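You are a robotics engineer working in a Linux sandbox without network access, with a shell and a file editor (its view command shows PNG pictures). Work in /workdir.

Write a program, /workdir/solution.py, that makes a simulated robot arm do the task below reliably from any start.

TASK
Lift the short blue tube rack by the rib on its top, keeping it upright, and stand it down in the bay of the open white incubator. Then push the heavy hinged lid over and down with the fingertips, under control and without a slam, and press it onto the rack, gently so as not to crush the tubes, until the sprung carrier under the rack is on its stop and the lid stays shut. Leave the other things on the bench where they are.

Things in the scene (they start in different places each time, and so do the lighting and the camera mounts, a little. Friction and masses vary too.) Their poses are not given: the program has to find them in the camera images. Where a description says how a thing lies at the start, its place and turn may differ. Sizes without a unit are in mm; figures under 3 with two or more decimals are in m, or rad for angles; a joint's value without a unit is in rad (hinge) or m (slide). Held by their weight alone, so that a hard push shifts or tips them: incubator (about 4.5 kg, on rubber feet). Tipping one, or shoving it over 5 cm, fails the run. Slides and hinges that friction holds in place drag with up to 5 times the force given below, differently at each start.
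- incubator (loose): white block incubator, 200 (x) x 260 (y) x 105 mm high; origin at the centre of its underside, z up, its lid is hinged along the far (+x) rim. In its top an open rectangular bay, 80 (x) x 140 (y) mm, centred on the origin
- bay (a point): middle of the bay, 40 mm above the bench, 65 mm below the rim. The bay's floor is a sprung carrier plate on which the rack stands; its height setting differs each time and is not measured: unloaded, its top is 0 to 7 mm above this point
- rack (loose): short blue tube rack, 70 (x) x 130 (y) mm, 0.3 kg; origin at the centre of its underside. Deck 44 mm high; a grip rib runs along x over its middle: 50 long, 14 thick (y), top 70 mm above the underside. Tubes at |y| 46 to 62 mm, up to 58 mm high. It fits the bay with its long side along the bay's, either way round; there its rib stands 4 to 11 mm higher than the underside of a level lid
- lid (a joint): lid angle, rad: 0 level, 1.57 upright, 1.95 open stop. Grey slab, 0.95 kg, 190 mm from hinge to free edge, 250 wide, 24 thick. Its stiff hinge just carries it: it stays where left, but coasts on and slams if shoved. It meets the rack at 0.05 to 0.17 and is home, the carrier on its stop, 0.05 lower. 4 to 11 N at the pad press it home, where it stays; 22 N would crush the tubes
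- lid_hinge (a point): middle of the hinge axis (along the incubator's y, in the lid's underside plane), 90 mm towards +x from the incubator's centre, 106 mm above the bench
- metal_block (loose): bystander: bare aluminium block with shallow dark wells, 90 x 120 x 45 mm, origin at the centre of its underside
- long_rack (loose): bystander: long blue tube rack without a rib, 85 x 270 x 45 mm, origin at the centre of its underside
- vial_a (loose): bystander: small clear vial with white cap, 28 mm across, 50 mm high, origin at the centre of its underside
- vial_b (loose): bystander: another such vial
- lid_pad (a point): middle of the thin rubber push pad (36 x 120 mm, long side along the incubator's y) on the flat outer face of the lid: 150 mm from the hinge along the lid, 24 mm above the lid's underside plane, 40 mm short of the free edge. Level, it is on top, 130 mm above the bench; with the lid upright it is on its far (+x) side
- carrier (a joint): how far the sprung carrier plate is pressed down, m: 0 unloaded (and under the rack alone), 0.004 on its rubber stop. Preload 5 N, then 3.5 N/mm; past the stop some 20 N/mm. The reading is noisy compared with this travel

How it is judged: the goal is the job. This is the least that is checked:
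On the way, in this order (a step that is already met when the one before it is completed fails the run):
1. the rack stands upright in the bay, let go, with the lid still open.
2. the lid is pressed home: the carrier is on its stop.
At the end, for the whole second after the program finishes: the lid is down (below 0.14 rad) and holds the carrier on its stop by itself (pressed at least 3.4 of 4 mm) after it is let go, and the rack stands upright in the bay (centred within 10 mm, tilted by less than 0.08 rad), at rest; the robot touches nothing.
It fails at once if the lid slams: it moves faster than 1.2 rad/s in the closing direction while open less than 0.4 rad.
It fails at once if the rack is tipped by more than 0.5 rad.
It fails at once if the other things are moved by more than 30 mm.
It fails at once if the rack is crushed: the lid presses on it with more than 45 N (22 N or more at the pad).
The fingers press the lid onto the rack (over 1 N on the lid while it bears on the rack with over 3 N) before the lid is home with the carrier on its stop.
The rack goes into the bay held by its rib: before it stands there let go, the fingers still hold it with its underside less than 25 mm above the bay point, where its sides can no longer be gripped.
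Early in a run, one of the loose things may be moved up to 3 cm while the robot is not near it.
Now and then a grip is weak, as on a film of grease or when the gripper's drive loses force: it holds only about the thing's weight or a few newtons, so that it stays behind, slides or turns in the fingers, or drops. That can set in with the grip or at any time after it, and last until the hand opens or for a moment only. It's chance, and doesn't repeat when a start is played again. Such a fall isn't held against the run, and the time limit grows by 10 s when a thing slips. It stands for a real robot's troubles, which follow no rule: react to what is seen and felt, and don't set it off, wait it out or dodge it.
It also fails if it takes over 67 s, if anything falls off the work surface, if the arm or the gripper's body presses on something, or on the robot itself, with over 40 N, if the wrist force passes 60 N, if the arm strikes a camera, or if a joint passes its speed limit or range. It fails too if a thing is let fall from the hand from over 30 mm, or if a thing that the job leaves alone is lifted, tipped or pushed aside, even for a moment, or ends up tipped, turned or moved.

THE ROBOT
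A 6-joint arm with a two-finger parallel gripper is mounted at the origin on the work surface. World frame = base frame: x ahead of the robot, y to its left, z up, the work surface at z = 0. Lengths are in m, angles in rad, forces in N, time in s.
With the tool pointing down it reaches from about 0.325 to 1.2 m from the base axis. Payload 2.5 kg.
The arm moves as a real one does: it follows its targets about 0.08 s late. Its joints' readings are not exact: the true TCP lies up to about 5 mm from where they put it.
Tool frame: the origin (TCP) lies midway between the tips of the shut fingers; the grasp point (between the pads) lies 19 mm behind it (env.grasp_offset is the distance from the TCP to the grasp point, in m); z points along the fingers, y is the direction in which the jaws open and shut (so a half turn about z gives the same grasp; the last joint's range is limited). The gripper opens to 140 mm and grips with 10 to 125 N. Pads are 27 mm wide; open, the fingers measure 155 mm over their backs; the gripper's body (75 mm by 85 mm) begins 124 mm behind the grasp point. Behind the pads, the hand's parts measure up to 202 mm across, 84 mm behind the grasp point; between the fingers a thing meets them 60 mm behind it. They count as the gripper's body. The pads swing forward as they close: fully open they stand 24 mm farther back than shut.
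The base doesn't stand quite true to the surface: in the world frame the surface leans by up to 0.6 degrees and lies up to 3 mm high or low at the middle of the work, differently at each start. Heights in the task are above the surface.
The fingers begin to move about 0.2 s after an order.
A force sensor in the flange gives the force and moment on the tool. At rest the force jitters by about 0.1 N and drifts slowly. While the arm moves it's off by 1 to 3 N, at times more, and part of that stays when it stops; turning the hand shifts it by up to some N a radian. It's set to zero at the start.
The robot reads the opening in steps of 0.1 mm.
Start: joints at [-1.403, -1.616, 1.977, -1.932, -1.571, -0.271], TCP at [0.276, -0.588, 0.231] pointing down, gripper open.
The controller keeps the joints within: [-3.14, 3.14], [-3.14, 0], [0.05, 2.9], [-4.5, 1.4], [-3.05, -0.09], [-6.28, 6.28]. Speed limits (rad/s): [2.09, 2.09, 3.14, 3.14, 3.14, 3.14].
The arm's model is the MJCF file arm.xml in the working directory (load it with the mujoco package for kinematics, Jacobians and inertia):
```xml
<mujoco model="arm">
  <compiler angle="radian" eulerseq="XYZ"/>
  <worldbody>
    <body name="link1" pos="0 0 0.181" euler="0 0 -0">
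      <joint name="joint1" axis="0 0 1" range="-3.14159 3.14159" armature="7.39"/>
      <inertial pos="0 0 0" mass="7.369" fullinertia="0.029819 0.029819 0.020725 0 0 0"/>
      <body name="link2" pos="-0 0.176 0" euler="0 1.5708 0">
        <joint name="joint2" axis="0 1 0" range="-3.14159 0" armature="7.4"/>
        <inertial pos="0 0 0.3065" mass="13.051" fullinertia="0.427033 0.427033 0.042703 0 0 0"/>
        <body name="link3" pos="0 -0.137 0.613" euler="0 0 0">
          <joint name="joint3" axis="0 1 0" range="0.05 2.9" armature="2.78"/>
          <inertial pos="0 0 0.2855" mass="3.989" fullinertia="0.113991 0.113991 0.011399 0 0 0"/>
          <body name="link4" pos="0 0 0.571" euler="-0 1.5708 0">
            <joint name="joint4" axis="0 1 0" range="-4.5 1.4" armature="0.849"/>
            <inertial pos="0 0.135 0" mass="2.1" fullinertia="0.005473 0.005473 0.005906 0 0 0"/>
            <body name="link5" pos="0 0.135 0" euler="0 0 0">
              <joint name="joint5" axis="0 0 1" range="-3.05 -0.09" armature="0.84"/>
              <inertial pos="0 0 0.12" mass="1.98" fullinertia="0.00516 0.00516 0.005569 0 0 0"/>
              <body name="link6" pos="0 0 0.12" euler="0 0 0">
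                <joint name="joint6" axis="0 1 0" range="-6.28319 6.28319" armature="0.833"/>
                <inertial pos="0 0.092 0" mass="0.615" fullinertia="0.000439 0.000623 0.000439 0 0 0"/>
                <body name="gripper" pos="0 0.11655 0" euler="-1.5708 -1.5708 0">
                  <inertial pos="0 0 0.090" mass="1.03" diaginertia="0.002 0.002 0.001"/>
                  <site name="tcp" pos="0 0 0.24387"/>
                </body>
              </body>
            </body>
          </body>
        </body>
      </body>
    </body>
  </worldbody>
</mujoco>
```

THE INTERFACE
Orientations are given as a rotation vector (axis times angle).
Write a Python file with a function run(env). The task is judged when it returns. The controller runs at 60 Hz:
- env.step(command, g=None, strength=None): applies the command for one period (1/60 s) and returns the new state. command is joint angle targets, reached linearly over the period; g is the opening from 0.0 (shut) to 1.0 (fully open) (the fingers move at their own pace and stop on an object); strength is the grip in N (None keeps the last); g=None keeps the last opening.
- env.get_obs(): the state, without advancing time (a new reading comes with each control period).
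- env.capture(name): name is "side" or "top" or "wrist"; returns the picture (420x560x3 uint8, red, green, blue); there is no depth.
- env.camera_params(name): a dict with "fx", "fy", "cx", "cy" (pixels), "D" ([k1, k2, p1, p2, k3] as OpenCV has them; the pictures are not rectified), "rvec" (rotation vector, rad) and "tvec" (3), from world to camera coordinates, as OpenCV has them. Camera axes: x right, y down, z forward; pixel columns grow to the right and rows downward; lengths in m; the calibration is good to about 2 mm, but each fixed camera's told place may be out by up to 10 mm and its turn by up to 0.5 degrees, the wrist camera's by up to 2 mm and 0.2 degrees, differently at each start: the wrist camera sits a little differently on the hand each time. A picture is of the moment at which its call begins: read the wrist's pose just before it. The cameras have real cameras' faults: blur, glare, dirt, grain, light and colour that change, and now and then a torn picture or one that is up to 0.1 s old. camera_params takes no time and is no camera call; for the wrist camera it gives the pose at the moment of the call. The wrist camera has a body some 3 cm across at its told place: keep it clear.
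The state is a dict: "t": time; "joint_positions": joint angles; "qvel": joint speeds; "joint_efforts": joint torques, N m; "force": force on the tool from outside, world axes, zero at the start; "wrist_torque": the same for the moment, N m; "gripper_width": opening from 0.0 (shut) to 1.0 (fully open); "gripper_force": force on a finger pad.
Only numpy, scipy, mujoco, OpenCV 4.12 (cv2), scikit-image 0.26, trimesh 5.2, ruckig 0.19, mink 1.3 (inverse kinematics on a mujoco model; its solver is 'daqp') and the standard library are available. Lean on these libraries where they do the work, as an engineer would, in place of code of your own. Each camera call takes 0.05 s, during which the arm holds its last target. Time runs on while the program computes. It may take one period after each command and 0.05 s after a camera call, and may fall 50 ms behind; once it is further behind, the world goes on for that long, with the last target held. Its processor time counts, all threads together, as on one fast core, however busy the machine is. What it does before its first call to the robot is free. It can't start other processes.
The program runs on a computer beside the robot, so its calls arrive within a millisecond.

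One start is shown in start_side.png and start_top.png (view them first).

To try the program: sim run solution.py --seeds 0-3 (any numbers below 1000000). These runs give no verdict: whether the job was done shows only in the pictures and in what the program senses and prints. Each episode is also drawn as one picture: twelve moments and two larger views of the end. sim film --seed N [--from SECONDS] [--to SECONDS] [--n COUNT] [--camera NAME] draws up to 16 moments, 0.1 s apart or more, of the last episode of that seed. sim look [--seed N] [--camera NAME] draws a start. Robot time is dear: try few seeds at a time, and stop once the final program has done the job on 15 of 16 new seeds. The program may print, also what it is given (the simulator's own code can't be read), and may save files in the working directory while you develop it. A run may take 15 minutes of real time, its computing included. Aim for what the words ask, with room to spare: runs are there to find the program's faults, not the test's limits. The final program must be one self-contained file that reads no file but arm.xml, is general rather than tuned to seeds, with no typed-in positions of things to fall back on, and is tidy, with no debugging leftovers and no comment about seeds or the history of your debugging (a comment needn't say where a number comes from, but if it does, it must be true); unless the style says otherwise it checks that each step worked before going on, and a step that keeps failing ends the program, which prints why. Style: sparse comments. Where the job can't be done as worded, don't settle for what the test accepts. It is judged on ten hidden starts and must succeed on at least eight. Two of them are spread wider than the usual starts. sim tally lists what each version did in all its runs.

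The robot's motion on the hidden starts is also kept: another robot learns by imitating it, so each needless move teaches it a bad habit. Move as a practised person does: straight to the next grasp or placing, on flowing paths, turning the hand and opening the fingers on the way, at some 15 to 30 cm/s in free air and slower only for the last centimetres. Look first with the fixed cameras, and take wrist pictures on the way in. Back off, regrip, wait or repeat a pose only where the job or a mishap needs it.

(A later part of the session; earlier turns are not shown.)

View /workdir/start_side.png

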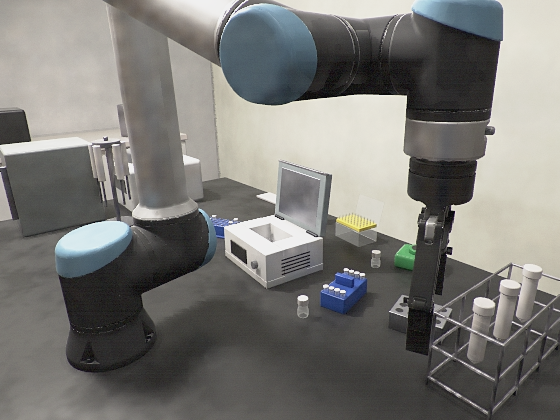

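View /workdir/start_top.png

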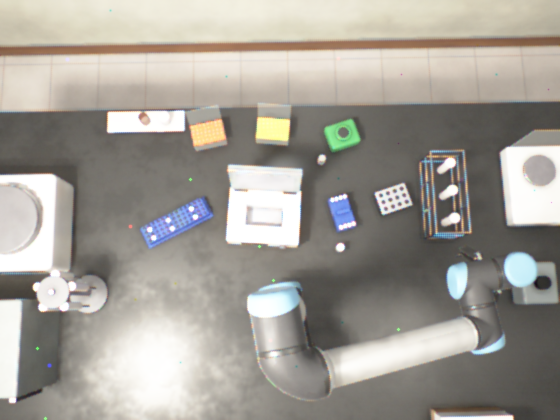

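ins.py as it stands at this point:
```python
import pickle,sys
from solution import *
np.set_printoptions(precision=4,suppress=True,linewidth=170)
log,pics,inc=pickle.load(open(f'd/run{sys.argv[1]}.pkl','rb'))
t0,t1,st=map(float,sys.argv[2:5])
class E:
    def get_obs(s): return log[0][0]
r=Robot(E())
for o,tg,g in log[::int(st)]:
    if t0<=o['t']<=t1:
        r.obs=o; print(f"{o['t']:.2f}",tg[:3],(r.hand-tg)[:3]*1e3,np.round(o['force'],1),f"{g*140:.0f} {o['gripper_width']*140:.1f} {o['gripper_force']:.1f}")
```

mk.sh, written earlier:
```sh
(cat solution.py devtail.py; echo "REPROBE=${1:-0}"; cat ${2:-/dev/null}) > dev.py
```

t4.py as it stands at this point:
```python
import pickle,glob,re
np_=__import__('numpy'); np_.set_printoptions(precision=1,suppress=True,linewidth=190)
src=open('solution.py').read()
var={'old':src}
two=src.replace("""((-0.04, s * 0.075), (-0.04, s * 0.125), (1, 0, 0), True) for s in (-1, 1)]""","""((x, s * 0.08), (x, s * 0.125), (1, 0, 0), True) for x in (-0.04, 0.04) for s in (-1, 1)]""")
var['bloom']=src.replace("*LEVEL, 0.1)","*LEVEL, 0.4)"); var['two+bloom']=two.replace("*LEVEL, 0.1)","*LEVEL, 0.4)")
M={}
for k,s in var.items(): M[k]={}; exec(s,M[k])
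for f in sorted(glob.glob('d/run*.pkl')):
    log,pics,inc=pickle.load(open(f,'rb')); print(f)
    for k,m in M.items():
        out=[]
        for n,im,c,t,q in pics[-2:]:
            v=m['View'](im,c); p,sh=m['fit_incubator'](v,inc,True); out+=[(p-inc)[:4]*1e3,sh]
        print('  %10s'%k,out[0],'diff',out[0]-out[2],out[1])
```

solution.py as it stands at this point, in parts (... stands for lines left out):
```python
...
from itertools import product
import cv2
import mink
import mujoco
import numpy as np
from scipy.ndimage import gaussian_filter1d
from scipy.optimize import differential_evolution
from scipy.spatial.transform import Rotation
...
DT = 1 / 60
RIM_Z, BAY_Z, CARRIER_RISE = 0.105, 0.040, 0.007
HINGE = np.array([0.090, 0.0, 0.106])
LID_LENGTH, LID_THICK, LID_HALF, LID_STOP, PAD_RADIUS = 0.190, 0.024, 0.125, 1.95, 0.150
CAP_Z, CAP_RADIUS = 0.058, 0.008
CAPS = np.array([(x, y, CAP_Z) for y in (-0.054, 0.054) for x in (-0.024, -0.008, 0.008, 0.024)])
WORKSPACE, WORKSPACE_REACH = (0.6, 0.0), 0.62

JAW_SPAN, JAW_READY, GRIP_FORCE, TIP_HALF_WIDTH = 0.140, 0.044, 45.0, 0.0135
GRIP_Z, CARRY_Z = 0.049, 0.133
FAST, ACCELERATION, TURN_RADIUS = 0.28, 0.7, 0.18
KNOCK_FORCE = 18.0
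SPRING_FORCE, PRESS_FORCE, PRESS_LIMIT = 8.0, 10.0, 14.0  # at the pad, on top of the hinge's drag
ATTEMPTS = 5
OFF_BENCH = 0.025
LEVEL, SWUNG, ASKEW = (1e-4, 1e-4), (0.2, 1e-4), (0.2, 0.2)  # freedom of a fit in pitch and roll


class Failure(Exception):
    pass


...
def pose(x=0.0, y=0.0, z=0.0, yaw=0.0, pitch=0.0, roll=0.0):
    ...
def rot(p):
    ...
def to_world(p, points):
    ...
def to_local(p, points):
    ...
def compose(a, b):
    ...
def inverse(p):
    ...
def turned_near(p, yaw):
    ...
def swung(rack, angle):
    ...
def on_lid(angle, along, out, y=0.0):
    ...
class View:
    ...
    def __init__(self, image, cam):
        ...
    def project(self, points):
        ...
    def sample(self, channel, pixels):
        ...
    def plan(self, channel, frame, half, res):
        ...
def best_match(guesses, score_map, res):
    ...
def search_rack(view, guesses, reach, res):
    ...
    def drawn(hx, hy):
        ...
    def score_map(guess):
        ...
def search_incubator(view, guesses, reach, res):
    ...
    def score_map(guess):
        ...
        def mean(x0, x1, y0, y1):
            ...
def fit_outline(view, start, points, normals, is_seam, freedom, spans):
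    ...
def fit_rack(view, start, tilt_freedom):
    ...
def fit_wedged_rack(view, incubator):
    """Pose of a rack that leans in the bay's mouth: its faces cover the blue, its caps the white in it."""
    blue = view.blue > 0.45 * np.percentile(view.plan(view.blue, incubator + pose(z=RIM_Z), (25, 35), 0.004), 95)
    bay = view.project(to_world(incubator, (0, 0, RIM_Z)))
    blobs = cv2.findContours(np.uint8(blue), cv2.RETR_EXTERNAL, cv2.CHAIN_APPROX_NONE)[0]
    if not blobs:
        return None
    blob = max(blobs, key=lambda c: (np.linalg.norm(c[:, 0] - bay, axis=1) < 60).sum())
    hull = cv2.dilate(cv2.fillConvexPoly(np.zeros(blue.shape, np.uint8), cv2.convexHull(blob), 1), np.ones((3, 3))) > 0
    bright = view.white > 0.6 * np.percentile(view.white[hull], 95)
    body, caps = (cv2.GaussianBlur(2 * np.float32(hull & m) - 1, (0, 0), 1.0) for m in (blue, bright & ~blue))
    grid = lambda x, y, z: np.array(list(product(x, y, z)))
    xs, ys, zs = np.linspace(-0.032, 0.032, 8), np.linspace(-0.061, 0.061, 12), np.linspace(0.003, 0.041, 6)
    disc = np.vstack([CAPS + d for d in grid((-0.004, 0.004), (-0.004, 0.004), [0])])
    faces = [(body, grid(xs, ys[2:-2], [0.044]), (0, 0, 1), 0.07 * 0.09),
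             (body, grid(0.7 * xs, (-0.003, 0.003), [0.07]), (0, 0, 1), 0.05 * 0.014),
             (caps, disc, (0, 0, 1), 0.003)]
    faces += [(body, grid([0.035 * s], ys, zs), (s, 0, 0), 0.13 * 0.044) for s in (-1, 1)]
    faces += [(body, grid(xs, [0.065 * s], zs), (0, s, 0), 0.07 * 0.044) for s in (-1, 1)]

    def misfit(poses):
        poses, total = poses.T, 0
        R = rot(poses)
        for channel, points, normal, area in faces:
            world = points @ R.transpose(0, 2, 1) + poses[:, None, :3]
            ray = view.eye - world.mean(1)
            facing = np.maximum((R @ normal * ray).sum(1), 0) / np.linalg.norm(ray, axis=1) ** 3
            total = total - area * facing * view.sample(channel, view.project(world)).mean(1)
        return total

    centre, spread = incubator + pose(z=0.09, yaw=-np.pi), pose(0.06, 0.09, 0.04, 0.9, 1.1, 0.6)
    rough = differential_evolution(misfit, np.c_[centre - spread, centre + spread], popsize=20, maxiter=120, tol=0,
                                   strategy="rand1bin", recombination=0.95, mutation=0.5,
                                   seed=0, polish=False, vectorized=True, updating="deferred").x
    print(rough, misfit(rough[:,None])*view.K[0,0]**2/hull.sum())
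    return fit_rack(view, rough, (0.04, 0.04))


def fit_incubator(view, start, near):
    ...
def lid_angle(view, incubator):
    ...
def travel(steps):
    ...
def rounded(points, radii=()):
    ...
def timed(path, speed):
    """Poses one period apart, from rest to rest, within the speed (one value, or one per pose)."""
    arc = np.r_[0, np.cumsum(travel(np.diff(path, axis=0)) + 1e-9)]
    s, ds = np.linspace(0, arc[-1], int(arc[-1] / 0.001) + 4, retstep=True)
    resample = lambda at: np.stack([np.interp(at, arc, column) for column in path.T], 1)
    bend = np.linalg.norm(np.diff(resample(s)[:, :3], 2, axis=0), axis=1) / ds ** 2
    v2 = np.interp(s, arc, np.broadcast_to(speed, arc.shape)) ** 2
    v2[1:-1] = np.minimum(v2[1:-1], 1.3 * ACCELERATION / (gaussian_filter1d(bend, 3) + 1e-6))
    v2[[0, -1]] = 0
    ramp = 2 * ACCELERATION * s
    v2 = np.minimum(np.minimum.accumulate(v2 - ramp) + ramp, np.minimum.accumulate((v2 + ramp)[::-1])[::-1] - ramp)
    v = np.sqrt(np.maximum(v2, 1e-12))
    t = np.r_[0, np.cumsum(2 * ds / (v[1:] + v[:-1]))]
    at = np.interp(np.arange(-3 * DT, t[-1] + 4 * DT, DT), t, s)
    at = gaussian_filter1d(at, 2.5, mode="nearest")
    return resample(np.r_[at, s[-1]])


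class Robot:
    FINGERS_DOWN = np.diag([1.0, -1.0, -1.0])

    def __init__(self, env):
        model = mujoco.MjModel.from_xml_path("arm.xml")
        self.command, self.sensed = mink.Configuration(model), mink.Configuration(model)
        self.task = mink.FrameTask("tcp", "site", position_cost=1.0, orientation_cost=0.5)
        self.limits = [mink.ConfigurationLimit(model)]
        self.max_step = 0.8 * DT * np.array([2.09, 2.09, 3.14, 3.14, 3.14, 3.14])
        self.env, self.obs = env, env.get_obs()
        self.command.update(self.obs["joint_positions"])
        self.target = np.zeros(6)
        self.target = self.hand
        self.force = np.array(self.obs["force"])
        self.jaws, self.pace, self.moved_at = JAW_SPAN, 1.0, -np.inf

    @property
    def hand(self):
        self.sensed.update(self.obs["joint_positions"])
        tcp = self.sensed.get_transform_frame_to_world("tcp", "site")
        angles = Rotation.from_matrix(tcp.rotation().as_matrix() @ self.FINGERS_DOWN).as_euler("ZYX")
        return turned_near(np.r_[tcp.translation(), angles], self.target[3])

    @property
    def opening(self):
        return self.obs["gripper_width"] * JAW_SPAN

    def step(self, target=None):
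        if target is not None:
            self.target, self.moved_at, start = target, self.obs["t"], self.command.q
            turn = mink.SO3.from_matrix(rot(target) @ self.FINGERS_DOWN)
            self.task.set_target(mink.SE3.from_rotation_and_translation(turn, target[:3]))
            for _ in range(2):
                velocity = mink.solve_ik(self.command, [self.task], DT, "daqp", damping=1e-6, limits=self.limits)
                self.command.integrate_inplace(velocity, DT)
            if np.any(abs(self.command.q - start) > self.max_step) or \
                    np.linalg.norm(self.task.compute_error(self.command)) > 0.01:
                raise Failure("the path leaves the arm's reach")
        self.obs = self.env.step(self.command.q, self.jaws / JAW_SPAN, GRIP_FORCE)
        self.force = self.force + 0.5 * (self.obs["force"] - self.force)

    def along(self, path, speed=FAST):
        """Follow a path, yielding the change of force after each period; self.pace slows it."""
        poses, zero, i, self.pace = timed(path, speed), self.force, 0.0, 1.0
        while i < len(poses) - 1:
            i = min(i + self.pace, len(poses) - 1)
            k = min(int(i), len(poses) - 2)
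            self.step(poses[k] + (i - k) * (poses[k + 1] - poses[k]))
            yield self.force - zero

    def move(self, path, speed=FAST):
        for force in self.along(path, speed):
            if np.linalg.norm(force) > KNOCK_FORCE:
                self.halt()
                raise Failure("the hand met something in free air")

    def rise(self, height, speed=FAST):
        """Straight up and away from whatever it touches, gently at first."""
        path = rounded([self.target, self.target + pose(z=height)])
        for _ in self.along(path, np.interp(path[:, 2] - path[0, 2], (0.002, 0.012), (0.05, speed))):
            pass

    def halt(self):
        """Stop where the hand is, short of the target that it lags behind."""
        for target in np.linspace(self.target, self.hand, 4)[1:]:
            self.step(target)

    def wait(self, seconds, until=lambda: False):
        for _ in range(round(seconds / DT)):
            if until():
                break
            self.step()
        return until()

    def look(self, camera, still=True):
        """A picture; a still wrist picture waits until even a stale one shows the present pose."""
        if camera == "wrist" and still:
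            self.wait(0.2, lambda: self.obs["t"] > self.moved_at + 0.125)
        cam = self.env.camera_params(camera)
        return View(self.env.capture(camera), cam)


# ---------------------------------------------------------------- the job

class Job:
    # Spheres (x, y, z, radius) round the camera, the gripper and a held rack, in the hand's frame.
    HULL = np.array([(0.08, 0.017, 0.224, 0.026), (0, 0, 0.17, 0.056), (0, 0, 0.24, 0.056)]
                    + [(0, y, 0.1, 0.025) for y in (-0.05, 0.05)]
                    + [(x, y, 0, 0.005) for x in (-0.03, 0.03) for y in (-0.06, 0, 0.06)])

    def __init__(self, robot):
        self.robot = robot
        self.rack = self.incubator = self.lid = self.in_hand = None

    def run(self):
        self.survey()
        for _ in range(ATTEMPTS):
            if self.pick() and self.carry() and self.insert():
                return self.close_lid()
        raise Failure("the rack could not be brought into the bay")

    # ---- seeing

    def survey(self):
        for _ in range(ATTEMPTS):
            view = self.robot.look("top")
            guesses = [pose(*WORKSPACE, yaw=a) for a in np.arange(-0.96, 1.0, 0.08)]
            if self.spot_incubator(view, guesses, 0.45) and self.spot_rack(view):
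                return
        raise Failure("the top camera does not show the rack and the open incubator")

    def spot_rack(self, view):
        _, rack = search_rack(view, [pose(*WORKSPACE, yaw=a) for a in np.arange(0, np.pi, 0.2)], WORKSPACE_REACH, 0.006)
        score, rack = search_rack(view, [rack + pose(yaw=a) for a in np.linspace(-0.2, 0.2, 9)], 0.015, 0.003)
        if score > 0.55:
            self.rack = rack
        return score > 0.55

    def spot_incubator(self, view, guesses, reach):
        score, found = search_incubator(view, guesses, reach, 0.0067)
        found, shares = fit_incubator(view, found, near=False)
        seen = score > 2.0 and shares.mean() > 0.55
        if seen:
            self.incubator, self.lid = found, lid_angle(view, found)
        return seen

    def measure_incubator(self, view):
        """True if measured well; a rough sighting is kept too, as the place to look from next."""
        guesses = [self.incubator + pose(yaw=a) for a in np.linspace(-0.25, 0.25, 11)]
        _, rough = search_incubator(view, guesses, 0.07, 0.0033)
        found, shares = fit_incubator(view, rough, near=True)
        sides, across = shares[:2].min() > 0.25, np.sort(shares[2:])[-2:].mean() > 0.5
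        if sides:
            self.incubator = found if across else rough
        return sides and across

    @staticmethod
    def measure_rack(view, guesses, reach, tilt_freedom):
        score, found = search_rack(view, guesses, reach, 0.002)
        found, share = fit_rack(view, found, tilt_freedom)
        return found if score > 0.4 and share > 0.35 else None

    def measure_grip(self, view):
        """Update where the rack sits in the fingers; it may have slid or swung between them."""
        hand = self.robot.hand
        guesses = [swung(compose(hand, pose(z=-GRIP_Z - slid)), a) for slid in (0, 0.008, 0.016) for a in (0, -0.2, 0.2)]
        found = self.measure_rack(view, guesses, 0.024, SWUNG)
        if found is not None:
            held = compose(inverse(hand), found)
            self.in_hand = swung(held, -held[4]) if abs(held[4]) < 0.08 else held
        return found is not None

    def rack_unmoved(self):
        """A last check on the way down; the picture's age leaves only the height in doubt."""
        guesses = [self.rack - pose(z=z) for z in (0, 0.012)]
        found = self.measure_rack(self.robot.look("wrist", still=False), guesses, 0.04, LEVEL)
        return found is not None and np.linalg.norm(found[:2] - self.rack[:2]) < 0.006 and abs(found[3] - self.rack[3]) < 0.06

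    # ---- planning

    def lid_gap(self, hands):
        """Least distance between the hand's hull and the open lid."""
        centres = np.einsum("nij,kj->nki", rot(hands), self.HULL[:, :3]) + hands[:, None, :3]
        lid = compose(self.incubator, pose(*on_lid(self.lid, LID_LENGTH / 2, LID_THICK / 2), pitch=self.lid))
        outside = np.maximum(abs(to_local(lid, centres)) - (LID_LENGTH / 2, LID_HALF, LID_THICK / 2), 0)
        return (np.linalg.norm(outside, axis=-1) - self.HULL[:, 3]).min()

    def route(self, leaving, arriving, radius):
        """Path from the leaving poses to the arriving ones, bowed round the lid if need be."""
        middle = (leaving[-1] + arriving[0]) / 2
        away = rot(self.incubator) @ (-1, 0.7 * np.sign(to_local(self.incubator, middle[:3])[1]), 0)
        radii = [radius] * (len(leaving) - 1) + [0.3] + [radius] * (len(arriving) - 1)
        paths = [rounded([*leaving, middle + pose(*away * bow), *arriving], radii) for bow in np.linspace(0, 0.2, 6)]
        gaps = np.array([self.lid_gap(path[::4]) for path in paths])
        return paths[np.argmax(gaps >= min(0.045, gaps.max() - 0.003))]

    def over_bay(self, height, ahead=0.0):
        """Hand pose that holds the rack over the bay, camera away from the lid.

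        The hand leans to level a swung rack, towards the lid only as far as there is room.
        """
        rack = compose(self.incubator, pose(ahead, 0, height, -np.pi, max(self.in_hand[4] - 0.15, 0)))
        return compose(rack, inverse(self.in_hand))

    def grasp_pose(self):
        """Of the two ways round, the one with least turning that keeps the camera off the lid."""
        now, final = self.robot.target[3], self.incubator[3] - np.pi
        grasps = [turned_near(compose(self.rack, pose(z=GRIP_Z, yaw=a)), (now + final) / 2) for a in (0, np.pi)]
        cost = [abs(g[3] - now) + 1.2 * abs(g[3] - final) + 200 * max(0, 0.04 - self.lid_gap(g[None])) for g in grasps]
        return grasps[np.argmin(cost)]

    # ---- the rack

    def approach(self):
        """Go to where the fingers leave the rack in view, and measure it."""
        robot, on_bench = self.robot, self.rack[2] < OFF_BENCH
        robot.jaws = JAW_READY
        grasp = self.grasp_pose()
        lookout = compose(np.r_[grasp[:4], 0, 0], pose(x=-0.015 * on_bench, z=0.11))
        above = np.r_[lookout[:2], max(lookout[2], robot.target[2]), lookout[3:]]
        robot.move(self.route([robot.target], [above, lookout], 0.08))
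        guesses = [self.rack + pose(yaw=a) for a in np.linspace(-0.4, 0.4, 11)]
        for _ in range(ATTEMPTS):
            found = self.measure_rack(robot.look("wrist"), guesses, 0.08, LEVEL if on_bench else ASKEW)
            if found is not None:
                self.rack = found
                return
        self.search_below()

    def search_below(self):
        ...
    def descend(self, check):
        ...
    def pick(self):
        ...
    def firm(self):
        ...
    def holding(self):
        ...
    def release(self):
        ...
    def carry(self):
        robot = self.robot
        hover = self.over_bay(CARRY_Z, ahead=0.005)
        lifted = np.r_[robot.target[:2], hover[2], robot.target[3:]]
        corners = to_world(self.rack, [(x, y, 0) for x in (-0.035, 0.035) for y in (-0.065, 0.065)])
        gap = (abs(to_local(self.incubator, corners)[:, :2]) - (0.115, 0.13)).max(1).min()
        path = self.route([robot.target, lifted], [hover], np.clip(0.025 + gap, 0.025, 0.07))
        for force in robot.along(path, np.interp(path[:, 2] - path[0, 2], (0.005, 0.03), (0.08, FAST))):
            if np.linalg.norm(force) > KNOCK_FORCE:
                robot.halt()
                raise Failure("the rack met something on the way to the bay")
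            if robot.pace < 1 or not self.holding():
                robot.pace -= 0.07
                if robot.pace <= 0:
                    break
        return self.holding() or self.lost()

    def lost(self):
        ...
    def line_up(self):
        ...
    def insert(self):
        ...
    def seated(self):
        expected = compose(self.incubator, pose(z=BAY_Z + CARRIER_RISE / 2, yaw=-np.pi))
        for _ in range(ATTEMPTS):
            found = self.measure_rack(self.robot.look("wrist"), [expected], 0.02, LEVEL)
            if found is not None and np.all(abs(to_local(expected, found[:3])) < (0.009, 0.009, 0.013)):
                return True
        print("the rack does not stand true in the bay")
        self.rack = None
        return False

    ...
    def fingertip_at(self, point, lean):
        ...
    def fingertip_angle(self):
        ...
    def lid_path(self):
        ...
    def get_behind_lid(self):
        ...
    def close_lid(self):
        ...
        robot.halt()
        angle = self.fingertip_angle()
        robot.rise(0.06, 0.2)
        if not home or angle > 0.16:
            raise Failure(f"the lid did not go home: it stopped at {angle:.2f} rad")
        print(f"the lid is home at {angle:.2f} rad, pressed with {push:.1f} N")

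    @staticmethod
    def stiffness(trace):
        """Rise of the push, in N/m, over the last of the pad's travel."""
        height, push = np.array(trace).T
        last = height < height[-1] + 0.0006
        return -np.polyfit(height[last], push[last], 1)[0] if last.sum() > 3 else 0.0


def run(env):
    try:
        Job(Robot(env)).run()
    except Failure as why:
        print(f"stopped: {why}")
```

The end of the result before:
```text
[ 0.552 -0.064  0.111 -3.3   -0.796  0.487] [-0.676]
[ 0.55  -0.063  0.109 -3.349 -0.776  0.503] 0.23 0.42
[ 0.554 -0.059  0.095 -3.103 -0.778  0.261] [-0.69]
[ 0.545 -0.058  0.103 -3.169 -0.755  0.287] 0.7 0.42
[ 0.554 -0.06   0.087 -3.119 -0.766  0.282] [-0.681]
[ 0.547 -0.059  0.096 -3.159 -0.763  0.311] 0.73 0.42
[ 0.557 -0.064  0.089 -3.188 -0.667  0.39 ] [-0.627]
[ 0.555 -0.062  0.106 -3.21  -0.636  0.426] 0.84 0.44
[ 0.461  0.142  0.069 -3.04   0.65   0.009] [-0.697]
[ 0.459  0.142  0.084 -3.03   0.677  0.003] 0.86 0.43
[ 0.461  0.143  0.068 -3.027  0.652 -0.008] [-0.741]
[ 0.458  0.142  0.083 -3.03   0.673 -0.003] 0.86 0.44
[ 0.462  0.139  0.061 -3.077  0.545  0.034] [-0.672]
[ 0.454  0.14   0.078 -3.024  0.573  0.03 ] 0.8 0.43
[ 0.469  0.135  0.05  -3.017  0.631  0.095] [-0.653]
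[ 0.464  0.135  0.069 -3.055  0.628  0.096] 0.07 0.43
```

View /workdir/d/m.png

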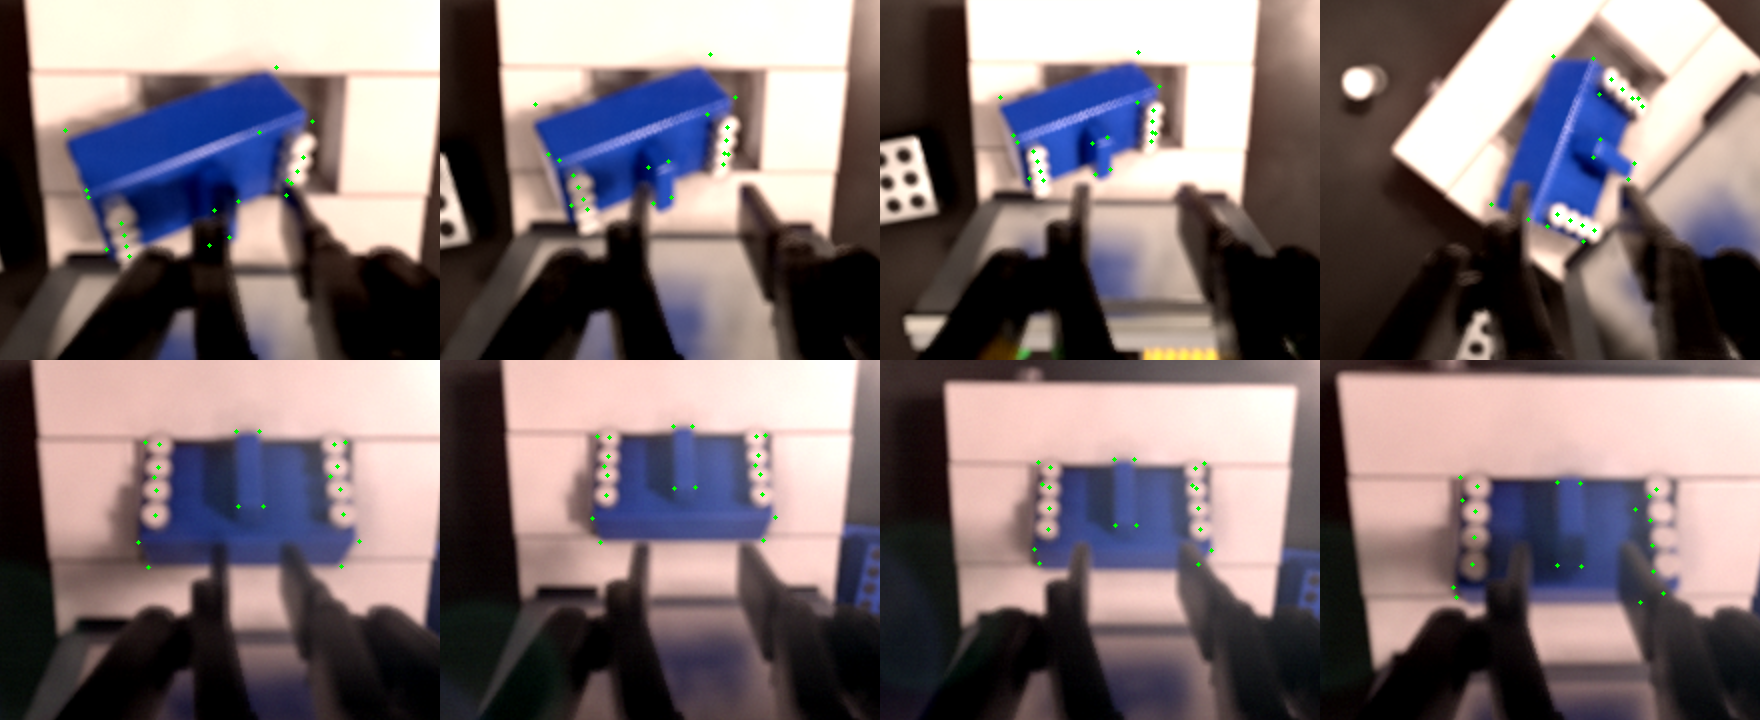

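```bash
cd /workdir; python - <<'E'
s=open('solution.py').read()
def rp(a,b):
    global s
    assert a in s,a
    s=s.replace(a,b)
def between(a,b,new):
    global s
    i=s.index(a); j=s.index(b,i); s=s[:i]+new+s[j:]
rp("    print(rough, misfit(rough[:,None])*view.K[0,0]**2/hull.sum())\n","")
rp("    if not blobs:\n        return None\n","    if not blobs:\n        return None, 0.0\n")
rp("fit_rack(view, rough, (0.04, 0.04))","fit_rack(view, rough, WEDGED)")
rp("ASKEW = (1e-4, 1e-4), (0.2, 1e-4), (0.2, 0.2)","WEDGED = (1e-4, 1e-4), (0.2, 1e-4), (0.04, 0.04)")
rp("ATTEMPTS = 5\n","MIN_LEAN, MAX_LEAN = -0.15, 0.55  # of the hand, away from the lid\nATTEMPTS = 5\n")
rp("""guesses = [swung(compose(hand, pose(z=-GRIP_Z - slid)), a) for slid in (0, 0.008, 0.016) for a in (0, -0.2, 0.2)]""",
"""guesses = [swung(compose(hand, self.in_hand - pose(z=slid)), a)
                   for slid in (0, 0.008, 0.016) for a in (0, -0.2, 0.2)]""")
between("    def over_bay","    # ---- the rack",'''    def over_bay(self, height, ahead=0.0):
        """Hand pose that holds the rack over the bay, camera away from the lid, leaning to level the rack."""
        swing = self.in_hand[4]
        rack = compose(self.incubator, pose(ahead, 0, height, -np.pi, swing + np.clip(-swing, MIN_LEAN, MAX_LEAN)))
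        return compose(rack, inverse(self.in_hand))

    def choose_grasp(self):
        """Hand pose and the rack's pose in it: least turning, clear of the lid, square to the rib if possible."""
        now, final, options = self.robot.target[3], self.incubator[3] - np.pi, []
        for turn, least_lean in product((0, np.pi), (MIN_LEAN, 0)):
            rack = turned_near(compose(self.rack, pose(yaw=turn)), (now + final) / 2)
            skew = np.clip(rack[4], least_lean, MAX_LEAN) - rack[4]
            grip = pose(-0.008 * np.sin(skew), 0, GRIP_Z + TIP_HALF_WIDTH * abs(np.sin(skew)), pitch=skew)
            hand = compose(rack, grip)
            cost = abs(hand[3] - now) + 1.2 * abs(hand[3] - final) + abs(skew)
            options.append((cost + 200 * max(0, 0.025 - self.lid_gap(hand[None])), hand, inverse(grip)))
        return min(options, key=lambda option: option[0])[1:]

''')
between("    def approach","    def firm",'''    def locate(self):
        self.robot.jaws = JAW_READY
        if self.rack is None or self.rack[2] > OFF_BENCH or not self.approach():
            self.search_below()

    def approach(self):
        """Go to where the fingers leave the rack on the bench in view, and measure it."""
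        robot = self.robot
        lookout = compose(self.choose_grasp()[0], pose(x=-0.015, z=0.11))
        above = np.r_[lookout[:2], max(lookout[2], robot.target[2]), lookout[3:]]
        robot.move(self.route([robot.target], [above, lookout], 0.08))
        guesses = [self.rack + pose(yaw=a) for a in np.linspace(-0.4, 0.4, 11)]
        for _ in range(ATTEMPTS):
            self.rack = self.measure_rack(robot.look("wrist"), guesses, 0.08, LEVEL)
            if self.rack is not None:
                return True
        return False

    def search_below(self):
        """Find a fallen rack: upright on the bench, in the bay or on the incubator, or wedged in the bay."""
        robot, levels = self.robot, self.incubator[2] + np.array([0, BAY_Z + CARRIER_RISE / 2, RIM_Z])
        robot.wait(1.0, lambda: robot.opening > 0.026)
        for height in (0.15, 0.24, 0.32):
            if robot.target[2] < levels[0] + height - 0.03:
                robot.rise(levels[0] + height - robot.target[2])
            view = robot.look("wrist")
            guesses = [pose(*robot.target[:2], z, a) for z in levels for a in np.arange(0, np.pi, 0.2)]
            rough = search_rack(view, guesses, height, 0.004)[1]
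            rough = search_rack(view, [rough + pose(yaw=a) for a in np.linspace(-0.15, 0.15, 7)], 0.016, 0.002)[1]
            found, share = fit_rack(view, rough, LEVEL)
            if abs(found[2] - levels).min() > 0.012:
                share = 0.0
            if share < 0.8 and np.linalg.norm(robot.target[:2] - self.incubator[:2]) < 0.15:
                found, share = max((found, share), fit_wedged_rack(view, self.incubator), key=lambda fit: fit[1])
            if share > 0.6:
                self.rack = found
                return
        raise Failure("the rack is not below the hand, or has fallen over")

    def descend(self, grasp, check):
        """Bring the fingers down either side of the rib and start closing them."""
        robot = self.robot
        path = self.route([robot.target], [compose(grasp, pose(z=0.065)), grasp], 0.025)
        for force in robot.along(path, np.interp(travel(path - grasp), (0.03, 0.055), (0.07, 0.22))):
            left = travel(robot.target - grasp)
            if check and left < 0.032:
                check = False
                if not self.rack_unmoved():
                    print("the rack is not where it was seen")
                    return False
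            if np.linalg.norm(force) > 12:
                print("the fingers met something on the way to the rib")
                robot.jaws = JAW_READY
                robot.halt()
                return False
            if left < 0.003:
                robot.jaws = 0.0
        return True

    def pick(self):
        robot = self.robot
        for check in (True, False):
            self.locate()
            grasp, in_hand = self.choose_grasp()
            if self.descend(grasp, check and self.rack[2] < OFF_BENCH):
                break
        else:
            return False
        if self.in_hand is None:  # first grip: the arm is clear of the incubator, which may have been moved
            guesses = [self.incubator + pose(yaw=a) for a in np.linspace(-0.24, 0.24, 7)]
            self.spot_incubator(robot.look("top"), guesses, 0.05)
        self.in_hand = in_hand
        robot.wait(0.8, self.firm)
        robot.wait(0.07)
        if not self.firm():
            print("no firm grip on the rib")
            self.release()
            return False
        return True

''')
rp("""        lifted = np.r_[robot.target[:2], hover[2], robot.target[3:]]
        corners = to_world(self.rack, [(x, y, 0) for x in (-0.035, 0.035) for y in (-0.065, 0.065)])
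        gap = (abs(to_local(self.incubator, corners)[:, :2]) - (0.115, 0.13)).max(1).min()
""","""        corners = to_local(self.incubator, to_world(self.rack, list(product((-0.035, 0.035), (-0.065, 0.065), [0]))))
        lifted = robot.target + pose(z=CARRY_Z - corners[:, 2].min())
        gap = (abs(corners[:, :2]) - (0.115, 0.13)).max(1).min()
""")
open('solution.py','w').write(s)
E
sh mk.sh 0 inject.py; sim run dev.py --seeds 13,9
```

```text
seed 13: ran (21.5 s, 1.28 s of it while the program computed)
  peaks (forces smoothed over 0.04 s; joint_speed as a share of its limit): {'wrist_N': 35.68, 'joint_speed': 0.45}
  printed:
    0.00 survey (array([ 0.4745, -0.2541,  0.    ,  0.7   ]), array([ 0.5606, -0.0001,  0.    , -0.0976]), np.float64(1.62))
    2.32 approach [ 0.459  -0.2599 -0.0011  0.7086 -0.      0.    ]
    3.95 pick (True, array([ 0.575 , -0.0204,  0.    , -0.0979]), np.float64(1.62))
    inject top 5.2
    the rack slipped from the fingers
    5.90 carry False
    7.54 search_below [ 0.5456 -0.0582  0.1041 -3.1728 -0.7397  0.2948]
    the fingers met something on the way to the rib
    9.42 search_below [ 0.5528 -0.0645  0.1117 -3.2363 -0.6224  0.4607]
    11.83 pick (True, array([ 0.575 , -0.0204,  0.    , -0.0979]), np.float64(1.62))
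    13.18 carry True
    13.30 measure_incubator (np.True_, array([ 0.557 , -0.0254, -0.002 , -0.1014]))
    13.30 measure_grip (True, array([ 0.0502, -0.0002, -0.0435, -6.2864, -0.4615,  0.0017]))
    the rack met something above the bay's floor
    14.73 measure_incubator (np.True_, array([ 0.5568, -0.0254, -0.0018, -0.1015]))
    14.73 measure_grip (True, array([  0.0509,  -0.0001,  -0.0427, -12.5729,  -0.4753,   0.0031]))
    the rack met something above the bay's floor
    16.15 measure_incubator (np.True_, array([ 0.5569, -0.0256, -0.0018, -0.1025]))
    16.15 measure_grip (True, array([  0.0504,  -0.0002,  -0.0431, -18.8526,  -0.4609,   0.0016]))
    the rack met something above the bay's floor
    17.55 measure_incubator (np.True_, array([ 0.5569, -0.0254, -0.0018, -0.1024]))
    17.55 measure_grip (True, array([  0.0507,  -0.0002,  -0.0426, -25.1368,  -0.4607,   0.002 ]))
    the rack met something above the bay's floor
    18.92 measure_incubator (np.True_, array([ 0.5569, -0.0255, -0.0018, -0.103 ]))
    18.92 measure_grip (True, array([  0.051 ,  -0.0002,  -0.0423, -31.4214,  -0.472 ,   0.0026]))
    the rack met something above the bay's floor
    stopped: the rack does not go into the bay
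    i[1. 1. 1. 1.] s0.84 s0.87 s0.88 f1.00/p-0.00 s0.74 f0.79/p0.00 i[1. 1. 1. 1.] s0.63 s0.62 f0.16/p0.00 f0.27/p-0.78 s0.68 s0.68 f0.27/p-0.00 f0.73/p-0.74 s0.63 s0.62 f0.20/p0.00 f0.86/p-0.62 i[1. 1. 1. 1.] s0.72 f0.45/p0.09 i[1. 1. 1. 1.] s0.72 f0.45/p-0.01 i[1. 1. 1. 1.] s0.72 f0.45/p0.01 i[1. 1. 1. 1.] s0.72 f0.43/p-0.00 i[1. 1. 1. 1.] s0.72 f0.45/p-0.01
    tag 69758
seed 9: ran (21.05 s, 0.4 s of it while the program computed)
  peaks (forces smoothed over 0.04 s; joint_speed as a share of its limit): {'wrist_N': 15.37, 'joint_speed': 0.64}
  printed:
    0.00 survey (array([ 0.584 , -0.2826,  0.    ,  2.95  ]), array([0.4559, 0.1419, 0.    , 0.1032]), np.float64(1.79))
    2.45 approach [ 0.5593 -0.2661 -0.0013  2.9704 -0.     -0.    ]
    4.12 pick (True, array([0.456 , 0.142 , 0.    , 0.1061]), np.float64(1.79))
    inject bay 6.45
    6.60 carry True
    6.72 measure_incubator (np.True_, array([ 0.4416,  0.1376, -0.0003,  0.1047]))
    6.72 measure_grip (True, array([ 0.    ,  0.    , -0.0622, -0.0019, -0.    , -0.    ]))
    the rack slipped from the fingers
    7.28 search_below [ 0.4588  0.1418  0.0832 -3.029   0.678   0.0052]
    9.48 pick (True, array([ 0.4416,  0.1376, -0.0003,  0.1047]), np.float64(1.79))
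    10.82 carry True
    10.93 measure_incubator (np.True_, array([0.4417, 0.1373, 0.0003, 0.1051]))
    10.93 measure_grip (True, array([ 0.003 ,  0.0003, -0.0564, -0.0042,  0.    , -0.0005]))
    12.97 seated (True, array([-0.    ,  0.    ,  0.0462]))
    the lid is home at 0.08 rad, pressed with 10.0 N
    19.75 close_lid 
    i[1.  1.  0.9 1. ] s0.85 s0.82 s0.92 f1.00/p-0.00 s0.80 f0.78/p-0.00 i[1.  1.  0.9 1. ] i[1. 1. 1. 1. 1. 1.] s0.76 f0.80/p-0.03 s0.70 s0.71 f0.00/p0.00 f0.86/p0.68 i[1. 1. 1. 1. 1. 1.] s0.77 f0.80/p-0.07 s0.75 f0.70/p0.00
    tag 69612
seed 9 drawn, picture: /workdir/pics/film_27_9.png
seed 13 drawn, picture: /workdir/pics/film_27_13.png
2 run
```

```bash
cd /workdir; cp d/run69758.pkl keep/c.pkl; python - <<'E'
import pickle
from solution import *
log,pics,inc=pickle.load(open('keep/c.pkl','rb')); print([(p[0],round(p[3],1)) for p in pics])
class E:
    def get_obs(s): return log[0][0]
r=Robot(E()); ims=[]
for i in (6,7,8):
    n,im,c,t,q=pics[i]; v=View(im,c); r.obs={'joint_positions':q}; im=cv2.resize(im[...,::-1],None,fx=2,fy=2)
    if i>6:
        for P in v.project(to_world(compose(r.hand,pose(.0505,0,-.043,0,-.465)),CAPS)): cv2.circle(im,tuple(np.round(P*2+.5).astype(int)),2,(0,255,0),-1)
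    ims.append(im[150:700,300:850])
cv2.imwrite('d/m.png',np.hstack(ims))
E
python ins.py 69758 13.5 14.2 3
```

View /workdir/d/m.png

```text
[('top', 0.0), ('wrist', 2.3), ('wrist', 3.1), ('top', 3.7), ('wrist', 6.2), ('wrist', 7.5), ('wrist', 9.4), ('wrist', 13.3), ('wrist', 14.7), ('wrist', 16.1), ('wrist', 17.6), ('wrist', 18.9)]
13.50 [ 0.5871 -0.0234  0.1873] [0.8431 1.389  0.9484] [ 1.3  1.9 -2. ] 0 11.1 44.0
13.55 [ 0.5854 -0.0251  0.1851] [1.6074 2.2716 1.982 ] [ 1.5  1.6 -2.1] 0 11.1 44.0
13.60 [ 0.5835 -0.027   0.181 ] [2.0897 2.7985 4.203 ] [ 1.   1.9 -2.6] 0 11.1 44.0
13.65 [ 0.5826 -0.0279  0.1762] [1.5361 1.887  6.0233] [ 2.7  0.9 -2. ] 0 11.1 44.0
13.70 [ 0.5824 -0.0281  0.1724] [0.8515 0.6363 6.0599] [ 3.5  1.3 -0.3] 0 11.1 44.0
13.75 [ 0.5824 -0.0281  0.1696] [0.4118 0.044  4.8238] [ 3.7  1.9 -1.9] 0 11.1 44.0
13.80 [ 0.5824 -0.0281  0.1674] [ 0.0463 -0.0004  3.4602] [ 2.4  1.3 -2.2] 0 11.1 44.0
13.85 [ 0.5824 -0.0281  0.1654] [-0.159   0.0688  2.7378] [ 3.3  1.6 -2.3] 0 11.1 44.0
13.90 [ 0.5824 -0.0281  0.1634] [-0.2271  0.0858  2.5202] [ 2.5  1.8 -1.9] 0 11.1 44.0
13.95 [ 0.5824 -0.0281  0.1614] [-0.2311  0.098   2.4984] [ 2.1  1.5 -2.3] 0 11.1 44.0
14.00 [ 0.5824 -0.0281  0.1594] [-0.0236 -0.0105  2.8227] [-10.5   5.   28.1] 0 11.2 46.9
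14.05 [ 0.5824 -0.0281  0.1622] [ 1.199  -0.2726  0.3032] [-17.   10.4  37.3] 0 11.2 48.2
14.10 [ 0.5824 -0.0281  0.1626] [ 0.8691 -0.1206  0.2005] [-5.6  4.6 10. ] 0 11.2 45.5
14.15 [ 0.5824 -0.0281  0.1637] [ 0.2694  0.001  -0.903 ] [ 2.2  2.2 -1.3] 0 11.1 44.2
14.20 [ 0.5824 -0.0281  0.166 ] [-0.1188  0.0848 -2.7973] [ 2.4  1.8 -3.5] 0 11.1 44.1
```

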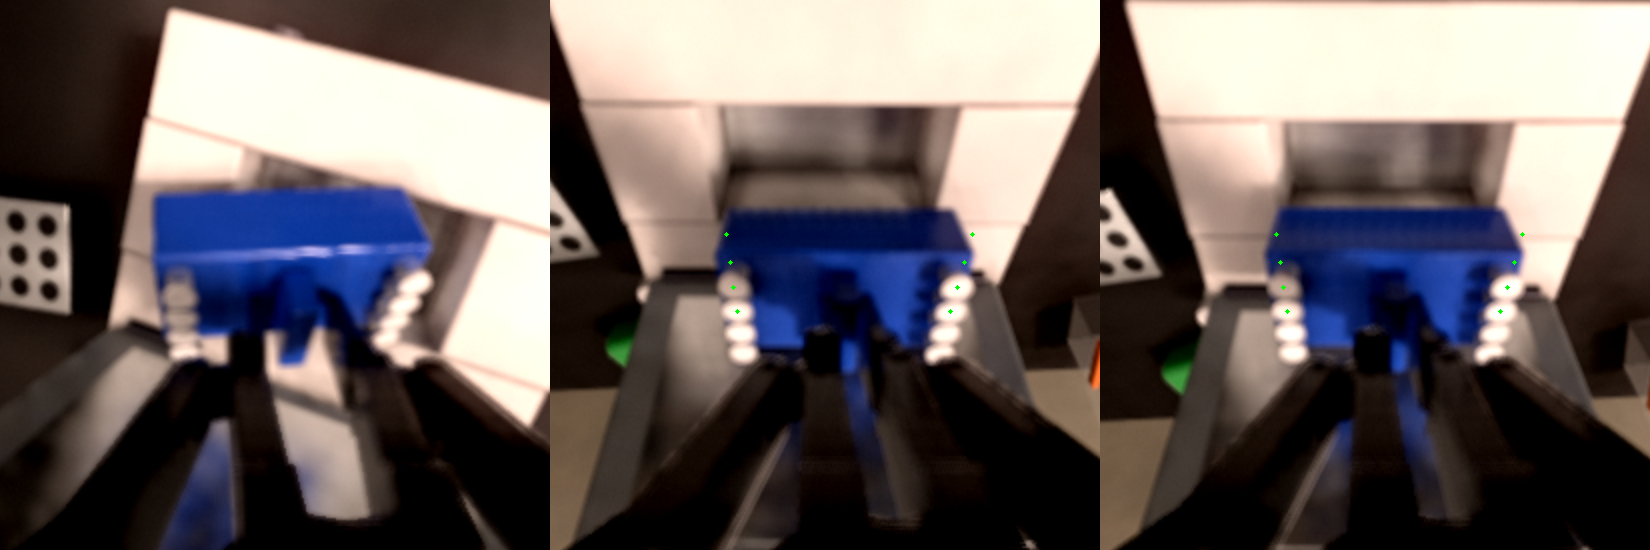

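```bash
cd /workdir; python - <<'E'
s=open('solution.py').read()
def rp(a,b):
    global s
    assert a in s,a
    s=s.replace(a,b)
def between(a,b,new):
    global s
    i=s.index(a); j=s.index(b,i); s=s[:i]+new+s[j:]
between("    @staticmethod\n    def measure_rack","    def rack_unmoved",'''    @staticmethod
    def measure_rack(view, guesses, reach):
        """Pose of an upright rack, or None."""
        score, found = search_rack(view, guesses, reach, 0.002)
        found, share = fit_rack(view, found, LEVEL)
        return found if score > 0.4 and share > 0.35 else None

    def measure_grip(self, view):
        """Update where the rack sits in the fingers; it may have slid or swung between them.

        The knuckles hide the far caps, so a wide search could lock on one cap off.
        """
        hand, best, found = self.robot.hand, 0.35, None
        for shift in (0, -0.008, 0.008, -0.016, 0.016):
            guesses = [swung(compose(hand, self.in_hand + pose(x=shift, z=-slid)), a)
                       for slid in (0, 0.008, 0.016) for a in (0, -0.2, 0.2)]
            fitted, share = fit_rack(view, search_rack(view, guesses, 0.004, 0.002)[1], SWUNG)
            if share > best:
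                best, found = share, fitted
            if best > 0.55:
                break
        if found is not None:
            held = turned_near(compose(inverse(hand), found), 0)
            self.in_hand = swung(held, -held[4]) if abs(held[4]) < 0.08 else held
        return found is not None

''')
rp("guesses, 0.04, LEVEL)","guesses, 0.04)"); rp("guesses, 0.08, LEVEL)","guesses, 0.08)"); rp("[expected], 0.02, LEVEL)","[expected], 0.008)")
open('solution.py','w').write(s)
E
cat > t6.py <<'E'
import pickle,glob
import solution as S
from solution import *
np.set_printoptions(precision=4,suppress=True,linewidth=170)
for f in sorted(glob.glob('d/run*.pkl'))+['keep/c.pkl']:
    log,pics,inc=pickle.load(open(f,'rb'))
    class E:
        def get_obs(s): return log[0][0]
    r=Robot(E()); j=Job(r)
    for n,im,c,t,q in pics:
        o=min(log,key=lambda l:abs(l[0]['t']-t))[0]
        r.obs={'joint_positions':q}; h=r.hand
        if n!='wrist' or not(.007<o['gripper_width']*.14<.019 and h[2]>.15): continue
        j.in_hand=pose(z=-GRIP_Z) if abs(h[4])<.2 else inverse(pose(-.008*.58,0,GRIP_Z+.0135*.58,pitch=.62))
        print(f,j.measure_grip(View(im,c)),j.in_hand); break
E
python t6.py; sh mk.sh 0 inject.py; sim run dev.py --seeds 13
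```

```text
d/run30604.pkl True [ 0.0015  0.0008 -0.0486 -0.0018 -0.     -0.    ]
d/run34804.pkl True [ 0.      0.0021 -0.0504 -0.0059  0.     -0.    ]
d/run39857.pkl True [ 0.0003  0.001  -0.0489 -0.0011 -0.     -0.    ]
d/run52865.pkl True [ 0.0006  0.0016 -0.047   0.0001  0.      0.    ]
d/run63704.pkl True [ 0.0022  0.0014 -0.048  -0.     -0.     -0.    ]
d/run67857.pkl True [ 0.0004  0.0027 -0.0499 -0.005  -0.     -0.    ]
d/run69484.pkl True [ 0.0006  0.0016 -0.0491  0.0012 -0.      0.    ]
d/run69612.pkl True [ 0.      0.     -0.0622 -0.0019 -0.     -0.    ]
d/run69758.pkl True [ 0.0351 -0.0002 -0.0511  0.0017 -0.4493 -0.0009]
d/run71656.pkl True [-0.0001  0.0003 -0.0646  0.      0.     -0.    ]
d/run72628.pkl True [-0.0006  0.0013 -0.0486 -0.0072 -0.     -0.    ]
d/run82921.pkl True [-0.0006  0.0025 -0.048  -0.0039 -0.     -0.    ]
keep/c.pkl True [ 0.0351 -0.0002 -0.0511  0.0017 -0.4493 -0.0009]
seed 13: ran (43.43 s, 9.41 s of it while the program computed)
  peaks (forces smoothed over 0.04 s; joint_speed as a share of its limit): {'wrist_N': 23.33, 'joint_speed': 0.45}
  printed:
    0.00 survey (array([ 0.4745, -0.2541,  0.    ,  0.7   ]), array([ 0.5606, -0.0001,  0.    , -0.0976]), np.float64(1.62))
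    2.32 approach [ 0.459  -0.2599 -0.0011  0.7086 -0.      0.    ]
    3.95 pick (True, array([ 0.575 , -0.0204,  0.    , -0.0979]), np.float64(1.62))
    inject top 5.2
    the rack slipped from the fingers
    5.90 carry False
    7.46 search_below [ 0.545  -0.0583  0.105  -3.1762 -0.7458  0.3038]
    the fingers met something on the way to the rib
    10.84 search_below [ 0.5455 -0.0611  0.1044 -3.2154 -0.7619  0.3829]
    the fingers met something on the way to the rib
    12.55 pick (False, array([ 0.575 , -0.0204,  0.    , -0.0979]), np.float64(1.62))
    15.49 search_below [ 0.5517 -0.0614  0.0852 -3.1035 -0.9514  0.3624]
    the fingers met something on the way to the rib
    20.38 search_below [ 0.5523 -0.0587  0.0761 -3.1131 -0.9701  0.3323]
    the fingers met something on the way to the rib
    22.25 pick (False, array([ 0.575 , -0.0204,  0.    , -0.0979]), np.float64(1.62))
    25.27 search_below [ 0.5492 -0.0619  0.0888 -3.0951 -0.9499  0.3906]
    the fingers met something on the way to the rib
    30.27 search_below [ 0.5485 -0.0631  0.0904 -3.1018 -0.9217  0.3883]
    the fingers met something on the way to the rib
    32.20 pick (False, array([ 0.575 , -0.0204,  0.    , -0.0979]), np.float64(1.62))
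    35.15 search_below [ 0.5449 -0.0632  0.1027 -3.1274 -0.9713  0.4483]
    the fingers met something on the way to the rib
    40.23 search_below [ 0.5465 -0.063   0.089  -3.1171 -0.9661  0.383 ]
    the fingers met something on the way to the rib
    42.12 pick (False, array([ 0.575 , -0.0204,  0.    , -0.0979]), np.float64(1.62))
    stopped: the rack could not be brought into the bay
    i[1. 1. 1. 1.] s0.84 s0.87 s0.88 f1.00/p-0.00 s0.74 f0.79/p0.00 i[1. 1. 1. 1.] s0.63 s0.62 f0.16/p0.00 f0.27/p-0.78 s0.68 s0.68 f0.25/p0.00 f0.73/p-0.75 s0.64 s0.62 f0.16/p-0.00 f0.48/p-0.73 s0.70 s0.70 f0.45/p0.00 f0.61/p-0.76 s0.65 s0.63 f0.16/p-0.00 f0.52/p-0.76 s0.66 s0.66 f0.34/p-0.00 f0.57/p-0.95 s0.66 s0.65 f0.30/p0.00 f0.66/p-0.95 s0.64 s0.65 f0.36/p-0.00 f0.43/p-0.93 s0.65 s0.65 f0.39/p0.00 f0.59/p-0.95 s0.67 s0.66 f0.48/p0.00 f0.73/p-0.97 s0.63 s0.65 f0.36/p-0.00 f0.43/p-0.93 s0.65 s0.65 f0.30/p0.00 f0.50/p-0.94 s0.68 s0.66 f0.27/p-0.00 f0.70/p-0.95 s0.61 s0.62 f0.39/p0.00 f0.45/p-0.86 s0.68 s0.68 f0.36/p0.00 f0.43/p-0.90 s0.69 s0.70 f0.50/p-0.00 f0.75/p-0.92 s0.64 s0.64 f0.33/p0.00 f0.36/p-0.92 s0.66 s0.66 f0.32/p-0.00 f0.52/p-0.94 s0.66 s0.65 f0.36/p-0.00 f0.75/p-0.97 s0.62 s0.63 f0.16/p0.00 f0.34/p-0.91 s0.66 s0.66 f0.30/p-0.00 f0.25/p-1.02 s0.70 s0.70 f0.45/p-0.00 f0.64/p-0.97
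    tag 69758
seed 13 drawn, picture: /workdir/pics/film_28_13.png
1 run
```

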